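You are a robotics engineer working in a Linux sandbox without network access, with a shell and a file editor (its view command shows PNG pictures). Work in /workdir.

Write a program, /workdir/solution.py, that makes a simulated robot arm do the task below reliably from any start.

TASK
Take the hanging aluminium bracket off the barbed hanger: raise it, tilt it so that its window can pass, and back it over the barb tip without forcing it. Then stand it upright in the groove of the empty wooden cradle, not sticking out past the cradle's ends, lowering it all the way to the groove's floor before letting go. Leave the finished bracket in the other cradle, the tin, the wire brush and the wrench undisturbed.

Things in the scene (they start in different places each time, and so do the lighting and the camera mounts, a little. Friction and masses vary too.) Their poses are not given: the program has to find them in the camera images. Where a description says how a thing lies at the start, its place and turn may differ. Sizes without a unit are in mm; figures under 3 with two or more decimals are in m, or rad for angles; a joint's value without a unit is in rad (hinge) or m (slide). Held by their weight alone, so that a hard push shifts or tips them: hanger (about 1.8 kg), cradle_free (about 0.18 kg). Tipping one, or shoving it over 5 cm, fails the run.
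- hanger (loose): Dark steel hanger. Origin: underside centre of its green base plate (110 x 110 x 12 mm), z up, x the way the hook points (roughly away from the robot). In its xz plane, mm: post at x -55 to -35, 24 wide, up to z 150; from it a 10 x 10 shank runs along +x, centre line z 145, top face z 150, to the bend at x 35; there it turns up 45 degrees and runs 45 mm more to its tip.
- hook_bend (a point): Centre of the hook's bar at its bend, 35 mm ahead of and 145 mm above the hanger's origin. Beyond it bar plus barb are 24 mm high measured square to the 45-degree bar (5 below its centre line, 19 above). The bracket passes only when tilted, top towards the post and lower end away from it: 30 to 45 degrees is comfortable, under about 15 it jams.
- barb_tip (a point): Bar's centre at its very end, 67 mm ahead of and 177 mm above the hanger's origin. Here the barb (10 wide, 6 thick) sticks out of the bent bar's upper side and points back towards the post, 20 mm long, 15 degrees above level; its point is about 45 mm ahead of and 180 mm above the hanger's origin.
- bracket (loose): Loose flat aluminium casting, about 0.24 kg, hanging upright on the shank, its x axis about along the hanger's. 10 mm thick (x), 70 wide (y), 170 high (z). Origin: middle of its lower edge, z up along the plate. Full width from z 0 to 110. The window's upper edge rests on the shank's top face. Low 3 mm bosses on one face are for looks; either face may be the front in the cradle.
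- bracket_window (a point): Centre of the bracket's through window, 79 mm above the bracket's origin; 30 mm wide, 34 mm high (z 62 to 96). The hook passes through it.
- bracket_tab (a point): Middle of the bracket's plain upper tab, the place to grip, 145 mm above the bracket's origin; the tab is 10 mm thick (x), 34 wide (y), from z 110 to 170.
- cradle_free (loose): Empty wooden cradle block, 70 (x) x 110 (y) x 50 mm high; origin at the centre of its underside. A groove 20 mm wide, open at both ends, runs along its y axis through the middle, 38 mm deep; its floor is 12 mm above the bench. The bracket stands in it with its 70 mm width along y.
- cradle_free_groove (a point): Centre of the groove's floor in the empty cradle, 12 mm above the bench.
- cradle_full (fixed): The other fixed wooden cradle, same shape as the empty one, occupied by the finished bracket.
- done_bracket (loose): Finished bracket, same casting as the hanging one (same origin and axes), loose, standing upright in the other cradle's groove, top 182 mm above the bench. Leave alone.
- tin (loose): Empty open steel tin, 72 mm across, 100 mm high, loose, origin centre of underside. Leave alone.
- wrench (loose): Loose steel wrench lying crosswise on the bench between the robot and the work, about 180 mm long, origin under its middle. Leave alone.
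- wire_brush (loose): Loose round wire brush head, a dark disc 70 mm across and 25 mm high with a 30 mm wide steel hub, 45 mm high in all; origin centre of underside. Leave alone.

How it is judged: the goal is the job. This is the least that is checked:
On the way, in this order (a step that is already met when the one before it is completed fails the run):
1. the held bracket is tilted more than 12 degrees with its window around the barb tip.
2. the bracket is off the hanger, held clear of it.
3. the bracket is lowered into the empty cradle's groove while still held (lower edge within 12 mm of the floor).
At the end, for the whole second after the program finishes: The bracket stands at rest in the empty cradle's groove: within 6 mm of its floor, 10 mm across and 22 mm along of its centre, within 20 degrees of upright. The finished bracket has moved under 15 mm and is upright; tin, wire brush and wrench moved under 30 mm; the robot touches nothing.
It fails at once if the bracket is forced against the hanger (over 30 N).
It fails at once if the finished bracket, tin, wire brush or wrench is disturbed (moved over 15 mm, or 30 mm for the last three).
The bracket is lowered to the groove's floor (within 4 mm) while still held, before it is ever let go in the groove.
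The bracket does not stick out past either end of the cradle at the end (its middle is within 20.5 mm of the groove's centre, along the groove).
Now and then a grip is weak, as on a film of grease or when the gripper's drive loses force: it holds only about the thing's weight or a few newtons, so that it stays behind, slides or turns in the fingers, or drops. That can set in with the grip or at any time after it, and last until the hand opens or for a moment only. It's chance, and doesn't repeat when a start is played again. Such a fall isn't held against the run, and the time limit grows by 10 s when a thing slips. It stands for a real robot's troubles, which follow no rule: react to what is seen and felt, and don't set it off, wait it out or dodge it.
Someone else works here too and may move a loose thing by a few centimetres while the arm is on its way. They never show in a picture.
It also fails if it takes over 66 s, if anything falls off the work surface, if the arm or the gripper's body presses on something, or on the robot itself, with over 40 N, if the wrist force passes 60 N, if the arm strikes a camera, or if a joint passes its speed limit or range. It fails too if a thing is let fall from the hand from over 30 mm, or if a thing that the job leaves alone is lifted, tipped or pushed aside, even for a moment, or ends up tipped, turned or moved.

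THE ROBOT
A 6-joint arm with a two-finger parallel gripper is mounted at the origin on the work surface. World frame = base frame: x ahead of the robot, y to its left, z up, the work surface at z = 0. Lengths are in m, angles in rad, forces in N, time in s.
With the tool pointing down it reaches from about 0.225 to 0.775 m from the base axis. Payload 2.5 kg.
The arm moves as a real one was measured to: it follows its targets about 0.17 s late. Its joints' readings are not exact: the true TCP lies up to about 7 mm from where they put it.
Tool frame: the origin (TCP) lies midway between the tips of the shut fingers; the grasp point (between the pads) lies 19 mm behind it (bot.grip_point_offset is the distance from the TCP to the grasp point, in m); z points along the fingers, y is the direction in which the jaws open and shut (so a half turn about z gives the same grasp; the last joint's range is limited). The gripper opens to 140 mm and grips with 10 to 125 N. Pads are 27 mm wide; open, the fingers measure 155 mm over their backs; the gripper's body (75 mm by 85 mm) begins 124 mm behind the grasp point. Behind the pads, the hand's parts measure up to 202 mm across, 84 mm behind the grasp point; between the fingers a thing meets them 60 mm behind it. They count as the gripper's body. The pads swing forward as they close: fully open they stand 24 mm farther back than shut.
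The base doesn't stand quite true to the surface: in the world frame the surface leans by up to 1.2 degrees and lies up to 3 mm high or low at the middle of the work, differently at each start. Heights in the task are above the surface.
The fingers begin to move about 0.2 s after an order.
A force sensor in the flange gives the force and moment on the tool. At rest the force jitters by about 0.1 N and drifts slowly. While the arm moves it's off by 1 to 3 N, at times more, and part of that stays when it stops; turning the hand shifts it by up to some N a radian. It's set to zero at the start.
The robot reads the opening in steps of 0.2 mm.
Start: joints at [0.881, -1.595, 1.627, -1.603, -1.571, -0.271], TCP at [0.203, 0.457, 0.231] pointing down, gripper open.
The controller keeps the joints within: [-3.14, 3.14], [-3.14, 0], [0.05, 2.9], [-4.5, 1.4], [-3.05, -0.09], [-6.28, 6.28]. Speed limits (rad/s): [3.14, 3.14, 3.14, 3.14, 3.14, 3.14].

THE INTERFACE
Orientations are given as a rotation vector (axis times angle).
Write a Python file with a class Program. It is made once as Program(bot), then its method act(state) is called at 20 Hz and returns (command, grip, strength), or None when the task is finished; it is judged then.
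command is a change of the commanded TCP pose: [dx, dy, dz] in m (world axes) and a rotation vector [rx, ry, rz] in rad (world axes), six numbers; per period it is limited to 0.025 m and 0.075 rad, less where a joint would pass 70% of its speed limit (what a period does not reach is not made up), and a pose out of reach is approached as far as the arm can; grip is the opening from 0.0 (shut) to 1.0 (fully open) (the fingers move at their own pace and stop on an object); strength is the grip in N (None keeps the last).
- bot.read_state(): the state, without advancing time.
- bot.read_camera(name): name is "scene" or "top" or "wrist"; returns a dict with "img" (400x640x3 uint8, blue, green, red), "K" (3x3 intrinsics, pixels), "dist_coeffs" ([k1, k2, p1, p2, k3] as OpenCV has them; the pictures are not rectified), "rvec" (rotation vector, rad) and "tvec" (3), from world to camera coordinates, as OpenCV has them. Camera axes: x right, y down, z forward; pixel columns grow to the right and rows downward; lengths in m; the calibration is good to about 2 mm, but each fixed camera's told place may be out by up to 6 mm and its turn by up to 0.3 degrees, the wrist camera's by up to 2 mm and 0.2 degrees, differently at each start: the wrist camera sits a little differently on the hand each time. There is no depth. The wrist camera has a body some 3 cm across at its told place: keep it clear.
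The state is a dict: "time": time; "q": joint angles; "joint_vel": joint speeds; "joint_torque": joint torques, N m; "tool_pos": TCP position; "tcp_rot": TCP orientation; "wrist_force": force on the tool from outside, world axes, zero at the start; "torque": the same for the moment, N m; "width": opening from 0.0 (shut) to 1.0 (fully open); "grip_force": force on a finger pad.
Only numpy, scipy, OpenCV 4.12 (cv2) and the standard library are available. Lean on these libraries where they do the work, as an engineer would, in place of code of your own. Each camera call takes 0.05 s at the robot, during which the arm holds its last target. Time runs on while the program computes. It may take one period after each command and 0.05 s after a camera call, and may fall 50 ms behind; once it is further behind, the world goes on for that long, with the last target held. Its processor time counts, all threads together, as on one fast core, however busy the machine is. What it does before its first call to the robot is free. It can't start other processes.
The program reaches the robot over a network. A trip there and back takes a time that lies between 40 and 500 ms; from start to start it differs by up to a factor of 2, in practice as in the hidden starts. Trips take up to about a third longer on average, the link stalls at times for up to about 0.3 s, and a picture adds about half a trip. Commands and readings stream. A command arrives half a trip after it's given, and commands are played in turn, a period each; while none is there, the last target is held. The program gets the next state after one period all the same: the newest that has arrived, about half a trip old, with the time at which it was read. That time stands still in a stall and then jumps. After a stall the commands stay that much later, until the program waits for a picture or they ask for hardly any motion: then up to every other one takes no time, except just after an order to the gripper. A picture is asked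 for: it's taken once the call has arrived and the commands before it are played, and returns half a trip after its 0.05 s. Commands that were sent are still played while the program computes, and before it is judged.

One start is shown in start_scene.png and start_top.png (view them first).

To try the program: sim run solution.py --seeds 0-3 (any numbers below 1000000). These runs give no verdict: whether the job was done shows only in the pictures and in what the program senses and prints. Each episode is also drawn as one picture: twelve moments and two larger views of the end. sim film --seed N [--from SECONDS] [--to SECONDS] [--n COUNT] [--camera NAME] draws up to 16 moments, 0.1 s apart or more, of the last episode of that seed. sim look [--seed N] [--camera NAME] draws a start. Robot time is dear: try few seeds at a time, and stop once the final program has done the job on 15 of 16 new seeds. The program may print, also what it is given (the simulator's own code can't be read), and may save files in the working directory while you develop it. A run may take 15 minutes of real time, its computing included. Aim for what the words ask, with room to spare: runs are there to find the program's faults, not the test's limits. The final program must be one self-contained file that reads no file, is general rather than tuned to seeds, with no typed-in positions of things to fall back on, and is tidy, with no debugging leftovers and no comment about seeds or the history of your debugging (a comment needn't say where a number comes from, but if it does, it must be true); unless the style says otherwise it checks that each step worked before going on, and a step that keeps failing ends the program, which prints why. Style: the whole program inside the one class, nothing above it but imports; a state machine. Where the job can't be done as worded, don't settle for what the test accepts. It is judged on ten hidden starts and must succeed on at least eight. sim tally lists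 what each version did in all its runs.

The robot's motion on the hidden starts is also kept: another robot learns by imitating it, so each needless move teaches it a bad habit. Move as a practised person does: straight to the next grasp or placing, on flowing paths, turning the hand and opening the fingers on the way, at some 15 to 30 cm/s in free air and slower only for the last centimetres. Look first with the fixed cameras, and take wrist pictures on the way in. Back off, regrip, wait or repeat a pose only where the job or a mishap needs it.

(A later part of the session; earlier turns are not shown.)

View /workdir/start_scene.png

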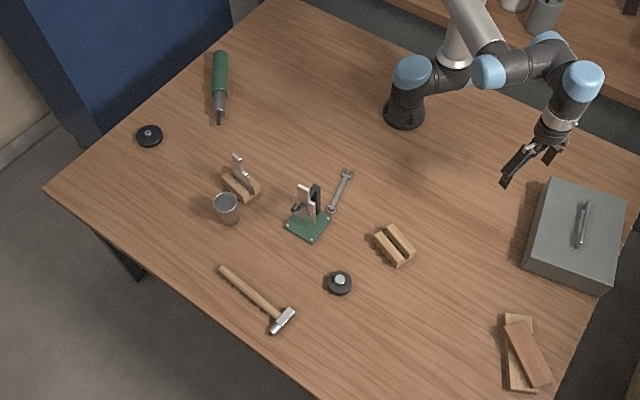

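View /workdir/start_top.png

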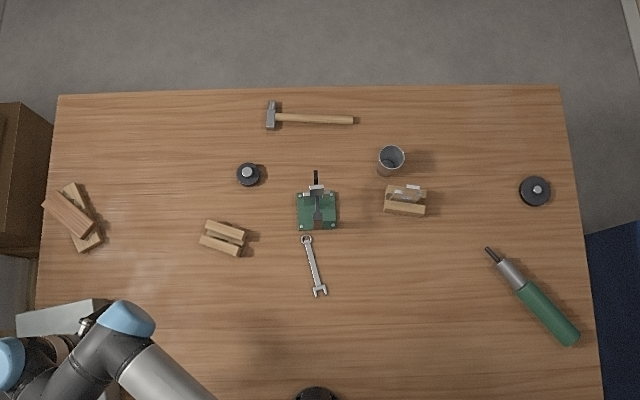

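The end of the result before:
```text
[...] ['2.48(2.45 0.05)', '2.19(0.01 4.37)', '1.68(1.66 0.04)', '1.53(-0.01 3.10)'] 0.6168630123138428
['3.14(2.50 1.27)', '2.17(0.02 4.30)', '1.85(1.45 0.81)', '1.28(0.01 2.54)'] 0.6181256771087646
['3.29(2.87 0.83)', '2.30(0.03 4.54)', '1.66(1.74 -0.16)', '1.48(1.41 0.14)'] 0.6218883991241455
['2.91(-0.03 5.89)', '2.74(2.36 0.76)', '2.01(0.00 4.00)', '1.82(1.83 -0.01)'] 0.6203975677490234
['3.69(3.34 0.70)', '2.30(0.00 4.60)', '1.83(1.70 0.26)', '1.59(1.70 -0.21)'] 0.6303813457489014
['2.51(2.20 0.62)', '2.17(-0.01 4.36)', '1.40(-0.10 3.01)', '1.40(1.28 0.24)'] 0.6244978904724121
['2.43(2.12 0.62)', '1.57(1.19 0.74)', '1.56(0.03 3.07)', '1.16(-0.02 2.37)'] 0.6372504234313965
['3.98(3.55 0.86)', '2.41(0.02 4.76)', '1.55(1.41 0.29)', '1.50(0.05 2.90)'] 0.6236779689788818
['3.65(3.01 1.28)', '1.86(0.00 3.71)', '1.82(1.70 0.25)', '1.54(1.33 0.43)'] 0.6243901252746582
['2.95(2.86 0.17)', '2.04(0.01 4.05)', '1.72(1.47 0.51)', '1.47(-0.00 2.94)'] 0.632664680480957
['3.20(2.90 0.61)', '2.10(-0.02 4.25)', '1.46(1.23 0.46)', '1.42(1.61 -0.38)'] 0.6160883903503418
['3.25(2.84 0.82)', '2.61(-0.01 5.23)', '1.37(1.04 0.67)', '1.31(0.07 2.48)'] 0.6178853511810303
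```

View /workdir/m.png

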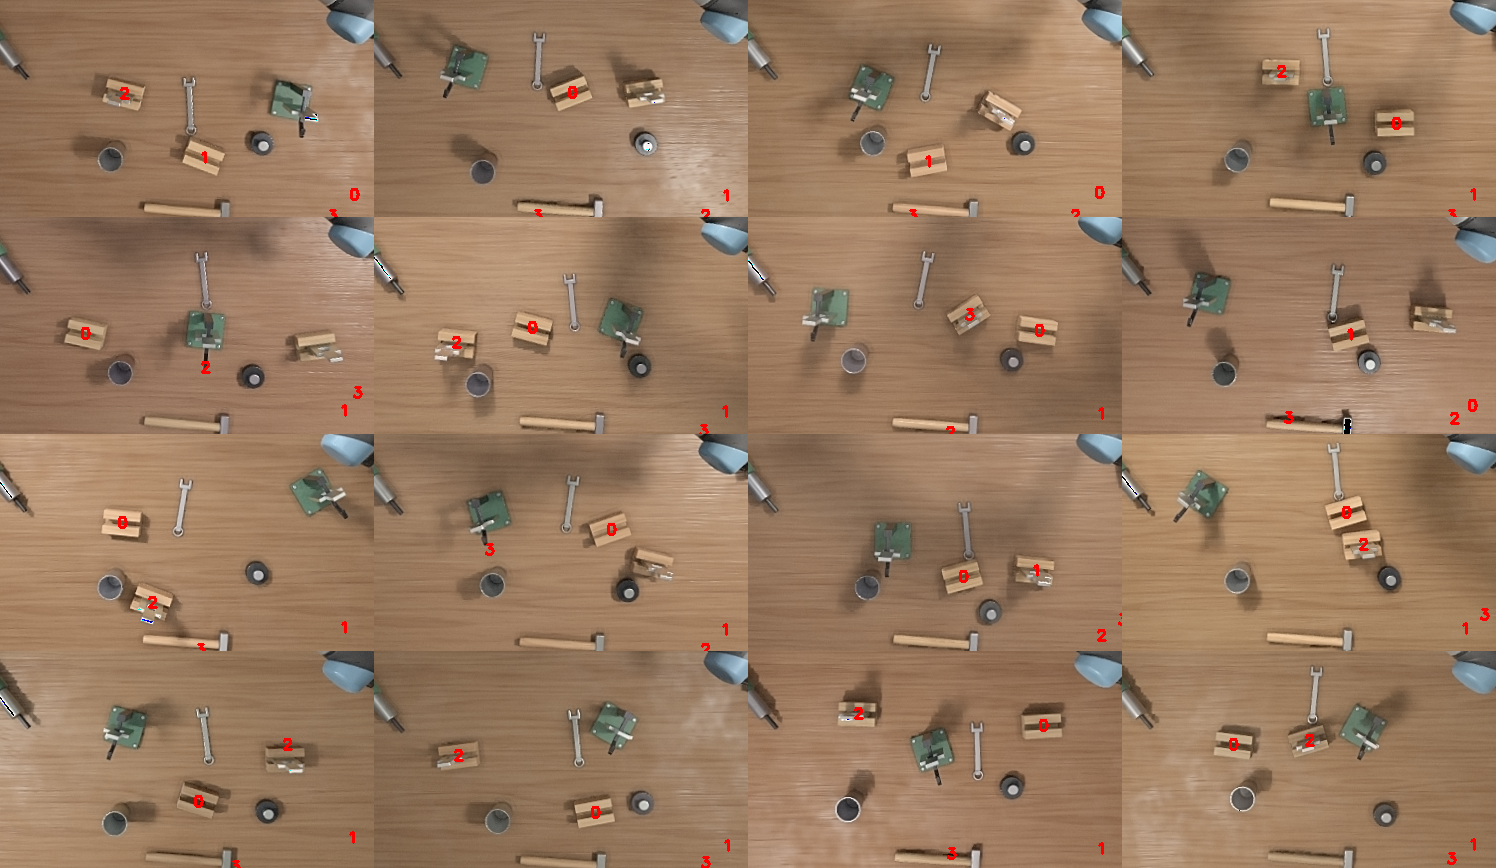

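```bash
cd /workdir; cat > core.py <<'E'
import cv2
import numpy as np
from scipy.optimize import least_squares
from scipy.spatial.transform import Rotation, Slerp


class Program:
    DT = 0.05
    HANGER = [(0, 0, 6, 55, 55, 6, 0), (-45, 0, 81, 10, 12, 69, 0), (0, 0, 145, 35, 5, 5, 0),
              (50.9, 0, 160.9, 22.5, 5, 5, -45), (54.7, 0, 177.4, 10, 5, 3, 15)]
    BRACKET = [(0, 0, 31, 5, 35, 31, 0), (0, 25, 79, 5, 10, 17, 0), (0, -25, 79, 5, 10, 17, 0),
               (0, 0, 103, 5, 35, 7, 0), (0, 0, 140, 5, 17, 30, 0)]
    CRADLE = [(0, 0, 6, 35, 55, 6, 0), (22.5, 0, 31, 12.5, 55, 19, 0), (-22.5, 0, 31, 12.5, 55, 19, 0)]

    @staticmethod
    def pose(position=(0, 0, 0), turn=(0, 0, 0)):
        T = np.eye(4)
        T[:3, :3] = cv2.Rodrigues(np.array(turn, float))[0]
        T[:3, 3] = position
        return T

    @staticmethod
    def apply(T, points):
        return np.asarray(points) @ T[:3, :3].T + T[:3, 3]

    def project(self, view, points):
        p = self.apply(view["T"], points)
        n = p[..., :2] / np.maximum(p[..., 2:], 1e-3)
        n = n * (1 + view["dist_coeffs"][0] * np.minimum((n * n).sum(-1, keepdims=True), 2))
        return n * np.diag(view["K"])[:2] + view["K"][:2, 2]

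    def plan_view(self, view, z, lo, hi, res):
        X, Y = np.meshgrid(np.arange(lo[0], hi[0], res), np.arange(lo[1], hi[1], res), indexing="ij")
        uv = self.project(view, np.stack([X, Y, np.full_like(X, z)], -1)).astype(np.float32)
        return cv2.remap(view["img"], uv, None, cv2.INTER_LINEAR, borderMode=cv2.BORDER_REPLICATE).astype(np.float32) + 1

    @staticmethod
    def patch(yaw, hx, hy, res, n):
        X, Y = np.mgrid[-n:n + 1, -n:n + 1] * res
        u, v = X * np.cos(yaw) + Y * np.sin(yaw), Y * np.cos(yaw) - X * np.sin(yaw)
        return (np.clip((hx - abs(u)) / res + .5, 0, 1) * np.clip((hy - abs(v)) / res + .5, 0, 1)).astype(np.float32)
E
cat > probe2.py <<'E'
import sys,pickle,time
sys.path.insert(0,'/workdir')
import numpy as np,cv2
from core import Program as B
from scipy.spatial.transform import Rotation, Slerp
class Program(B):
    def __init__(s,bot): s.bot=bot;s.g=s.run();s.log=[];s.pics=[];s.grip=1.
    def act(s,st):
        s.st=st;r=next(s.g,None)
        if r is None:
            f=f'/workdir/data/w{time.time():.3f}.pk';print(f);pickle.dump((s.log,s.pics),open(f,'wb'))
        else: s.log.append((st,s.cmd.copy(),s.grip))
        return r
    def pic(s,n):
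        v=s.bot.read_camera(n);v['T']=s.pose(v['tvec'],v['rvec']);v['name']=n;v['st']=s.bot.read_state();s.pics.append(v);return v
    def go(s,T,t):
        A=s.cmd.copy();n=int(t/.05);dr=cv2.Rodrigues(T[:3,:3]@A[:3,:3].T)[0].ravel();dp=T[:3,3]-A[:3,3]
        u=np.linspace(0,1,n+1);u=u*u*(3-2*u)
        for a,b in zip(u,u[1:]):
            s.cmd[:3,3]+=dp*(b-a);s.cmd[:3,:3]=cv2.Rodrigues(dr*(b-a))[0]@s.cmd[:3,:3]
            yield np.r_[dp,dr]*(b-a),s.grip,60
    def run(s):
        s.cmd=s.pose(s.st['tool_pos'],s.st['tcp_rot'])
        top=s.pic('top');sc=s.pic('scene');lo=np.array([.25,-.5]);hi=(.75,.5);res=.004
        G=0
        for v in(top,sc):
            o=s.plan_view(v,.012,lo,hi,res);G=np.maximum(G,np.clip((o[...,1]/o[...,2]-1.1)*5,0,1))
        best=[]
        for y in np.radians(np.arange(-45,45,3)):
            m=cv2.filter2D(G,-1,2*s.patch(y,.055,.055,res,24)-s.patch(y,.067,.067,res,24));best.append((m.max(),y,np.unravel_index(m.argmax(),m.shape)))
        _,y,ij=max(best);H=s.pose([*(lo+np.array(ij)*res),0],[0,0,y])
        o=s.plan_view(top,.05,lo,hi,res);g=np.log(o[...,1]+o[...,2]);best=[]
        for y in np.radians(np.arange(-48,49,6)):
            r=lambda a,b:s.patch(y,a,b,res,20)
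            tp=r(.035,.055);gr=r(.01,.055);st=tp-gr;side=r(.043,.055)-tp;end=r(.035,.063)-tp;w=st/st.sum()
            m=cv2.filter2D(g,-1,w-.4*gr/gr.sum()-.35*side/side.sum()-.25*end/end.sum())/(.08+np.sqrt(np.maximum(cv2.filter2D(g*g,-1,w)-cv2.filter2D(g,-1,w)**2,0)))
            best.append((m.max(),y,np.unravel_index(m.argmax(),m.shape)))
        _,y,ij=max(best);C=s.pose([*(lo+np.array(ij)*res),0],[0,0,y])
        s.pics[0]['H']=H;s.pics[0]['C']=C
        D=np.eye(4);D[:3,:3]=[[0,1,0],[1,0,0],[0,0,-1]]
        s.grip=.45
        T=s.cmd.copy();T[2,3]=.3;yield from s.go(T,.5)
        yield from s.go(H@s.pose([0,.05,.29])@D,2.5);s.pic('wrist')
        yield from s.go(H@s.pose([0,0,.25])@D,.7);s.pic('wrist')
        yield from s.go(s.cmd,.5);s.pic('wrist')
        s.grip=.07
        yield from s.go(C@s.pose([0,0,.3])@D,2);s.pic('wrist')
        yield from s.go(C@s.pose([0,0,.21])@D,.8);yield from s.go(s.cmd,.5);s.pic('wrist')
E
sim run probe2.py --seeds 0-3; python3 -c "
import pickle,glob,cv2,numpy as np
R=[]
for f in sorted(glob.glob('data/w*')):
  l,p=pickle.load(open(f,'rb'));R.append(np.hstack([p[i]['img'] for i in (2,4,6)]))
cv2.imwrite('m.png',np.vstack(R))"
```

View /workdir/m.png

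```text
seed 0: ran (10.11 s, 0.19 s of it while the program computed)
  peaks (forces smoothed over 0.04 s; joint_speed as a share of its limit): {'wrist_N': 1.31, 'joint_speed': 0.35}
  printed:
    /workdir/data/w1799213826.165.pk
seed 1: ran (9.97 s, 0.2 s of it while the program computed)
  peaks (forces smoothed over 0.04 s; joint_speed as a share of its limit): {'wrist_N': 1.31, 'joint_speed': 0.29}
  printed:
    /workdir/data/w1799213826.849.pk
seed 2: ran (9.98 s, 0.21 s of it while the program computed)
  peaks (forces smoothed over 0.04 s; joint_speed as a share of its limit): {'wrist_N': 1.31, 'joint_speed': 0.16}
  printed:
    /workdir/data/w1799213826.500.pk
seed 3: ran (9.77 s, 0.18 s of it while the program computed)
  peaks (forces smoothed over 0.04 s; joint_speed as a share of its limit): {'wrist_N': 1.31, 'joint_speed': 0.46}; upsets: ['cradle_free was moved 25 mm at 7.3 s']
  printed:
    /workdir/data/w1799213826.127.pk
seed 0 drawn, picture: /workdir/pics/film_24_0.png
seed 1 drawn, picture: /workdir/pics/film_24_1.png
seed 2 drawn, picture: /workdir/pics/film_24_2.png
seed 3 drawn, picture: /workdir/pics/film_24_3.png
4 run
```

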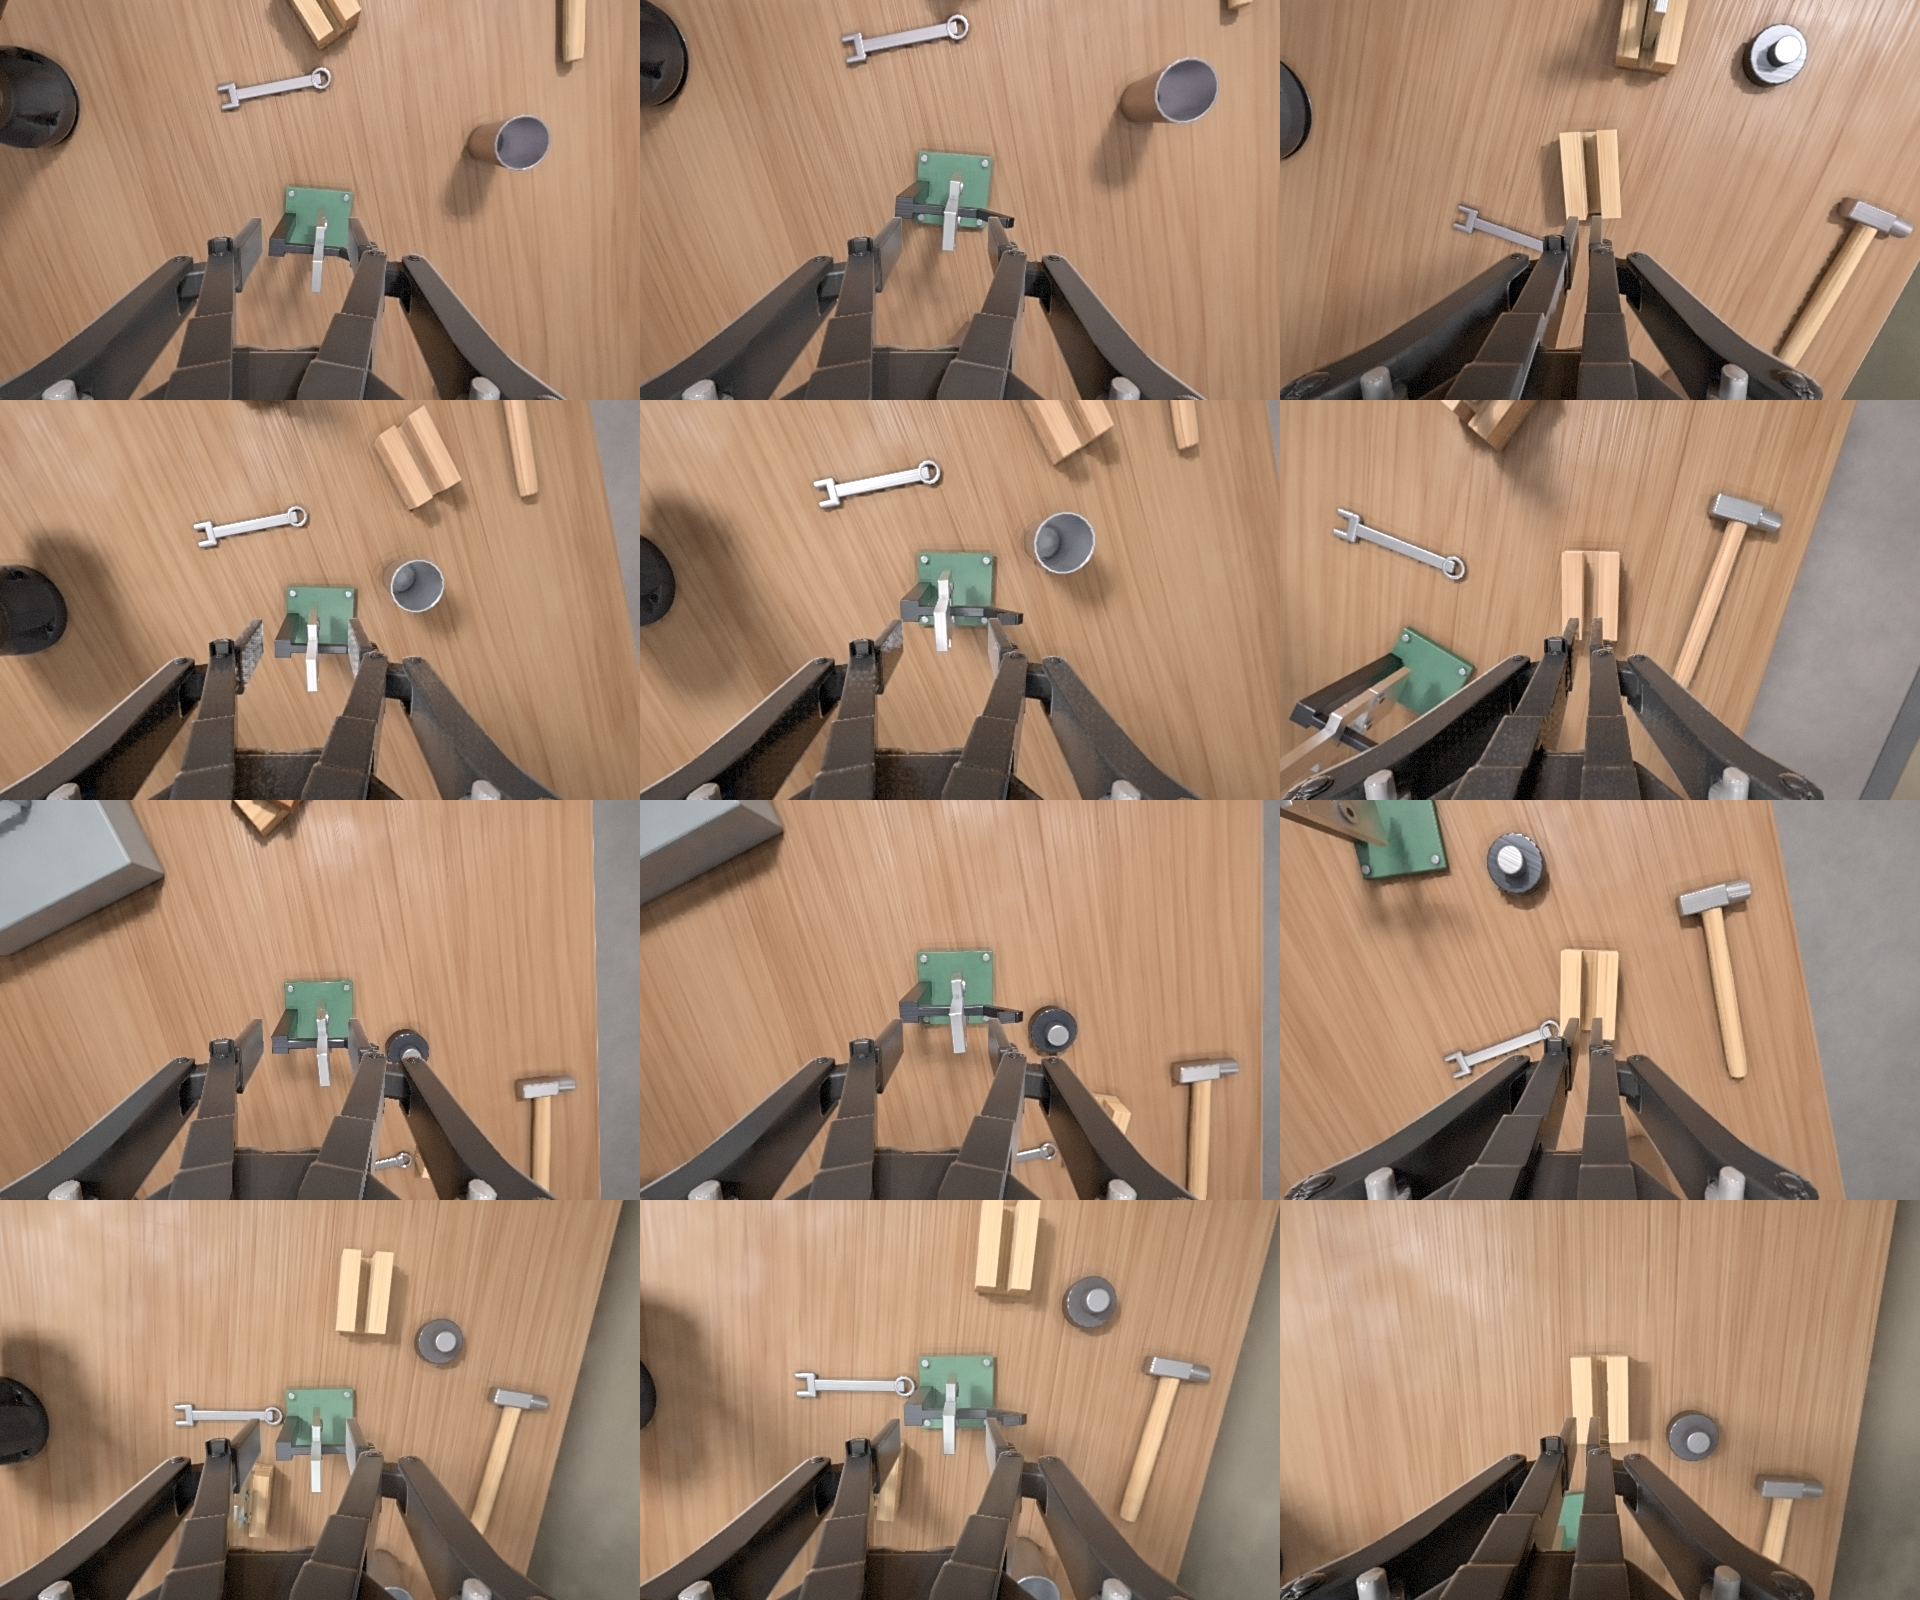

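```bash
cd /workdir; cat >> core.py <<'E'

    def solid(self, boxes, step=0.004):
        """A body made of boxes: their frames and half sizes, and points along its edges."""
        boxes = np.array(boxes, float)
        frames = np.array([self.pose(b[:3] / 1000, (0, np.radians(b[6]), 0)) for b in boxes])
        halves = boxes[:, 3:6] / 1000
        points, tangents, lines = [], [], []
        for F, h in zip(frames, halves):
            for a in range(3):
                u, v = np.eye(3)[(a + 1) % 3], np.eye(3)[(a + 2) % 3]
                n = max(2, round(2 * h[a] / step))
                run = np.outer((np.arange(n) + .5) / n * 2 - 1, np.eye(3)[a] * h)
                around = np.array([u + v, u - v, -u - v, -u + v])
                for corner in around:
                    p = run + corner * h
                    probes = self.apply(F, p[:, None] + around * 2e-4)
                    filled = np.any([(abs(self.apply(np.linalg.inv(G), probes)) < g).all(-1)
                                     for G, g in zip(frames, halves)], 0)
                    p = self.apply(F, p[filled.sum(1) == 1])
                    lines += list(len(points) + np.arange(len(p)) // 5)
                    points += list(p)
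                    tangents += [F[:3, a]] * len(p)
        return dict(frames=frames, halves=halves, points=np.array(points), tangents=np.array(tangents),
                    lines=np.array(lines))

    def hidden(self, eye, points, frames, halves):
        """Which points a box hides from the eye."""
        inv = np.linalg.inv(frames)
        origin = inv[:, :3, :3] @ eye + inv[:, :3, 3]
        ray = (points - eye) @ inv[:, :3, :3].transpose(0, 2, 1) + 1e-12
        a, b = (-halves - origin)[:, None] / ray, (halves - origin)[:, None] / ray
        near, far = np.minimum(a, b).max(-1), np.maximum(a, b).min(-1)
        return ((near < far) & (near < 1) & (far > 0)).any(0)

    def edges(self, view, body, T, others, reach):
        """The body's visible edge points, their normals in the picture and the edge strength along those."""
        scene = [(body, T)] + list(others)
        frames = np.concatenate([P @ b["frames"] for b, P in scene] + [view["hand_frames"]])
        halves = np.concatenate([body["halves"] - 1e-4] + [b["halves"] + 5e-4 for b, _ in others] + [view["hand_halves"]])
        world = self.apply(T, body["points"])
        uv = self.project(view, world)
        along = self.project(view, world + body["tangents"] @ T[:3, :3].T * 1e-3) - uv
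        length = np.linalg.norm(along, axis=1) + 1e-9
        size = np.array(view["img"].shape[1::-1])
        keep = np.flatnonzero(~self.hidden(view["eye"], world, frames, halves) & (uv > 4).all(1) & (uv < size - 5).all(1))
        if len(keep) < 8:
            return None
        along = along[keep] / length[keep, None]
        normal = along[:, ::-1] * (1, -1)
        steps = np.arange(-reach - .5, reach + .75, .5)
        grid = (uv[keep, None] + steps[:, None] * normal[:, None]).astype(np.float32)
        profile = cv2.remap(view["log"], grid, None, cv2.INTER_LINEAR, borderMode=cv2.BORDER_REPLICATE)
        slope = profile[:, 2:] - profile[:, :-2]
        _, first, count = np.unique(body["lines"][keep], return_index=True, return_counts=True)
        mean = lambda x: (np.add.reduceat(x, first).T / count).T
        slope = mean(slope)
        grey = slope.mean(-1)
        strength = np.sqrt(grey ** 2 + 4 * ((slope - grey[..., None]) ** 2).sum(-1))
        weight = np.sqrt(np.minimum(np.add.reduceat(length[keep], first) * 4 / 10, 1))
        return mean(body["points"][keep]), mean(normal), strength, weight

    def fit(self, views, body, start, prior, sigma, others=(), reaches=(5, 3, 2, 2)):
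        """Pose that lays the body's edges on those of the pictures, and the share of edges that agree."""
        T = start
        share = 0.0
        for reach in reaches:
            matches = []
            for view in views:
                found = self.edges(view, body, T, others, reach)
                if found is None:
                    continue
                points, normal, strength, weight = found
                steps = np.arange(-reach, reach + .25, .5)
                peak = np.zeros_like(strength, bool)
                peak[:, 1:-1] = (strength[:, 1:-1] >= strength[:, :-2]) & (strength[:, 1:-1] > strength[:, 2:])
                merit = peak * np.sqrt(np.minimum(strength, .3)) * np.exp(-.5 * (steps / (.7 * reach)) ** 2)
                k = np.clip(merit.argmax(1), 1, len(steps) - 2)
                l, m, r = (strength[np.arange(len(k)), k + i] for i in (-1, 0, 1))
                shift = steps[k] + np.clip(.25 * (r - l) / np.maximum(2 * m - l - r, 1e-6), -.25, .25)
                trust = (merit.max(1) > 0) * np.clip((m - .015) / .06, 0, 1)
                goal = (self.project(view, self.apply(T, points)) * normal).sum(1) + shift
                matches.append((view, points, normal, goal, weight, trust))
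            if not matches:
                return T, 0.0
            def errors(x):
                P = prior @ self.pose(x[:3], x[3:])
                return np.concatenate([(self.project(v, self.apply(P, p)) * n).sum(1) - g for v, p, n, g, _, _ in matches])
            weight, trust = (np.concatenate([m[i] for m in matches]) for i in (4, 5))
            scale = .25 * reach
            def residuals(z):
                e = errors(z * sigma)
                return np.r_[weight * trust * np.sign(e) * np.sqrt(np.log1p((e / scale) ** 2)) * scale / .5, z]
            D = np.linalg.inv(prior) @ T
            x = np.r_[D[:3, 3], cv2.Rodrigues(D[:3, :3])[0].ravel()]
            x = least_squares(residuals, x / sigma, method="lm", ftol=1e-2, xtol=1e-3, max_nfev=35).x * sigma
            T = prior @ self.pose(x[:3], x[3:])
            share = np.average(trust * np.exp(-errors(x) ** 2), weights=weight)
        return T, share

    def prepare(self, view, state=None):
        view["T"] = self.pose(view["tvec"], view["rvec"])
        view["eye"] = np.linalg.inv(view["T"])[:3, 3]
        view["log"] = np.log(cv2.GaussianBlur(view["img"].astype(np.float32), (3, 3), .6) + 25)
        view["hand_frames"], view["hand_halves"] = np.zeros((0, 4, 4)), np.zeros((0, 3))
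        if state is not None:
            tool = self.pose(state["tool_pos"], state["tcp_rot"])
            w = state["width"] * .07
            back = .024 * state["width"] ** 2
            boxes = [((0, 0, -.17), (.04, .045, .03))]
            for side in (-1, 1):
                boxes += [((0, side * (w + .005), -.034 - back), (.016, .007, .036)),
                          ((0, side * (w + .04), -.1 - back), (.022, .042, .045))]
            view["hand_frames"] = np.array([tool @ self.pose(c) for c, _ in boxes])
            view["hand_halves"] = np.array([h for _, h in boxes])
        return view
E
cat > viz.py <<'E'
import cv2,numpy as np
def crop(s,v,items,half=70,z=4,centre=None):
    c=s.project(v,s.apply(items[0][1],items[0][0]['points']).mean(0) if centre is None else centre)
    M=np.array([[z,0,(half-c[0])*z],[0,z,(half-c[1])*z]]);im=cv2.warpAffine(v['img'],M,(2*half*z,2*half*z),flags=cv2.INTER_CUBIC)
    for k,(b,T) in enumerate(items):
        w=s.apply(T,b['points']);fr=np.concatenate([P@q['frames'] for q,P in items]+[v['hand_frames']]);h=np.concatenate([q['halves']-1e-4 for q,P in items]+[v['hand_halves']])
        for p in s.project(v,w[~s.hidden(v['eye'],w,fr,h)]):
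            cv2.circle(im,tuple(np.round(M@[*p,1]).astype(int).tolist()),1,[(0,0,255),(255,0,0),(0,255,255)][k%3],-1)
    return im
def d6(A,B):
    D=np.linalg.inv(A)@B;return np.round(np.r_[D[:3,3]*1000,np.degrees(cv2.Rodrigues(D[:3,:3])[0].ravel())],1)
def grid(I,n,f='m.png'):
    I=list(I)
    while len(I)%n:I.append(I[0]*0)
    cv2.imwrite(f,np.vstack([np.hstack(I[i:i+n]) for i in range(0,len(I),n)]))
np.set_printoptions(suppress=True,linewidth=200,precision=2)
E
cat > t1.py <<'E'
import pickle,glob,time
from core import *
from viz import *
s=Program();HG,BR,CR=[s.solid(b) for b in(s.HANGER,s.BRACKET,s.CRADLE)]
I=[]
for f in sorted(glob.glob('data/w*')):
    l,p=pickle.load(open(f,'rb'))
    for v in p:s.prepare(v,v['st'] if v['name']=='wrist' else None)
    H0=p[0]['H'];C0=p[0]['C'];sg=np.array([.02,.02,.004,.015,.015,.2]);print(f)
    for k in(0,1,2,3,4):
        t=time.time();H,q=s.fit([p[k]],HG,H0,H0,sg,[(BR,H0@s.pose([0,0,.054]))],(8,5,3,2,2));t=time.time()-t
        B0=H@s.pose([0,0,.054]);B,q2=s.fit([p[k]],BR,B0,B0,np.array([.02,.004,.001,.03,.02,.1]),[(HG,H)],(12,8,5,3,2))
        print(k,d6(H0,H),round(q,2),d6(H,B),round(q2,2),round(t,3))
        if k in(0,4):I.append(crop(s,p[k],[(HG,H),(BR,B)],*((80,4) if k else(40,8))))
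    for k in(0,1,5,6):
        C,q=s.fit([p[k]],CR,C0,C0,sg,[],(8,5,3,2,2));print('  C',k,d6(C0,C),round(q,2))
    I.append(crop(s,p[k],[(CR,C)],80,4))
grid(I,3)
E
OMP_NUM_THREADS=1 python3 t1.py
```

View /workdir/m.png

```text
data/w1799213826.127.pk
0 [-2.2 -7.1 -2.4  0.4 -0.7 -4.9] 0.74 [-0. -0. 54.  0.  0.  0.] 0.31 0.014
1 [ 1.8  0.2 -1.3  0.2 -0.2 -4.6] 0.63 [-0.  0. 54.  0.  0.  0.] 0.26 0.012
2 [-1.1 -7.5 -1.8  0.3 -1.5 -5. ] 0.8 [-0. -0. 54.  0.  0.  0.] 0.03 0.015
3 [-1.4 -6.7 -1.3  0.4 -1.4 -4.5] 0.85 [-0. -0. 54.  0.  0.  0.] 0.05 0.015
4 [-1.4 -6.9 -1.6  0.4 -1.4 -4.5] 0.81 [ 0. -0. 54.  0.  0.  0.] 0.06 0.015
  C 0 [ 0. -0.  0.  0.  0.  0.] 0.6
  C 1 [ 0.  0. -0.  0.  0.  0.] 0.54
  C 5 [ 0. -0.  0.  0.  0.  0.] 0.33
  C 6 [0. 0. 0. 0. 0. 0.] 0.3
data/w1799213826.165.pk
0 [ 0. -0.  0.  0.  0.  0.] 0.58 [-0. -0. 54.  0.  0.  0.] 0.35 0.012
1 [ 0. -0.  0.  0.  0.  0.] 0.38 [-0.  0. 54.  0.  0.  0.] 0.21 0.011
2 [ 0.  0. -0.  0.  0.  0.] 0.09 [-0. -0. 54.  0.  0.  0.] 0.03 0.012
3 [ 0.  0. -0.  0.  0.  0.] 0.09 [-0. -0. 54.  0.  0.  0.] 0.16 0.012
4 [ 0.  0. -0.  0.  0.  0.] 0.09 [-0.  0. 54.  0.  0.  0.] 0.15 0.012
  C 0 [-0.  0. -0.  0.  0.  0.] 0.85
  C 1 [ 0.  0. -0.  0.  0.  0.] 0.32
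  C 5 [-0. -0. -0.  0.  0.  0.] 0.28
  C 6 [-0. -0.  0.  0.  0.  0.] 0.38
data/w1799213826.500.pk
0 [ 0. -0. -0.  0.  0.  0.] 0.43 [-0. -0. 54.  0.  0.  0.] 0.33 0.012
1 [-0.  0.  0.  0.  0.  0.] 0.53 [ 0.  0. 54.  0.  0.  0.] 0.55 0.011
2 [ 0. -0. -0.  0.  0.  0.] 0.09 [ 5.7 -1.1 54.   0.9 -2.  11.2] 0.27 0.011
3 [ 0.  0. -0.  0.  0.  0.] 0.16 [-0. -0. 54.  0.  0.  0.] 0.04 0.019
4 [ 0. -0.  0.  0.  0.  0.] 0.16 [-6.2 -1.6 54.   0.9  1.6 -0.5] 0.42 0.012
  C 0 [-2.6  1.4  1.2  0.4  0.4 -2.5] 0.85
  C 1 [ 7.1  6.   0.2 -0.2  0.1 -3.2] 0.39
  C 5 [-3.7 -0.4  4.7 -0.8  0.1 -2.1] 0.9
  C 6 [-4.3  0.   5.8 -1.1  0.2 -2.2] 0.92
data/w1799213826.849.pk
0 [-0.  0. -0.  0.  0.  0.] 0.75 [ 0. -0. 54.  0.  0.  0.] 0.47 0.012
1 [ 0. -0. -0.  0.  0.  0.] 0.27 [ 0.  0. 54.  0.  0.  0.] 0.33 0.011
2 [ 0. -0.  0.  0.  0.  0.] 0.19 [ 0. -0. 54.  0.  0.  0.] 0.38 0.011
3 [-0. -0.  0.  0.  0.  0.] 0.17 [ 0.  0. 54.  0.  0.  0.] 0.39 0.012
4 [-0. -0.  0.  0.  0.  0.] 0.12 [ 0.  0. 54.  0.  0.  0.] 0.39 0.012
  C 0 [ 2.1 -0.1 -0.6  0.2 -0.1  1.2] 0.83
  C 1 [12.8 -9.6  0.9 -0.3 -0.2  1.8] 0.83
  C 5 [10.4 -7.9  3.7 -0.6 -0.   1.6] 0.88
  C 6 [10.2 -7.3  3.5 -0.  -0.   1.5] 0.78
```

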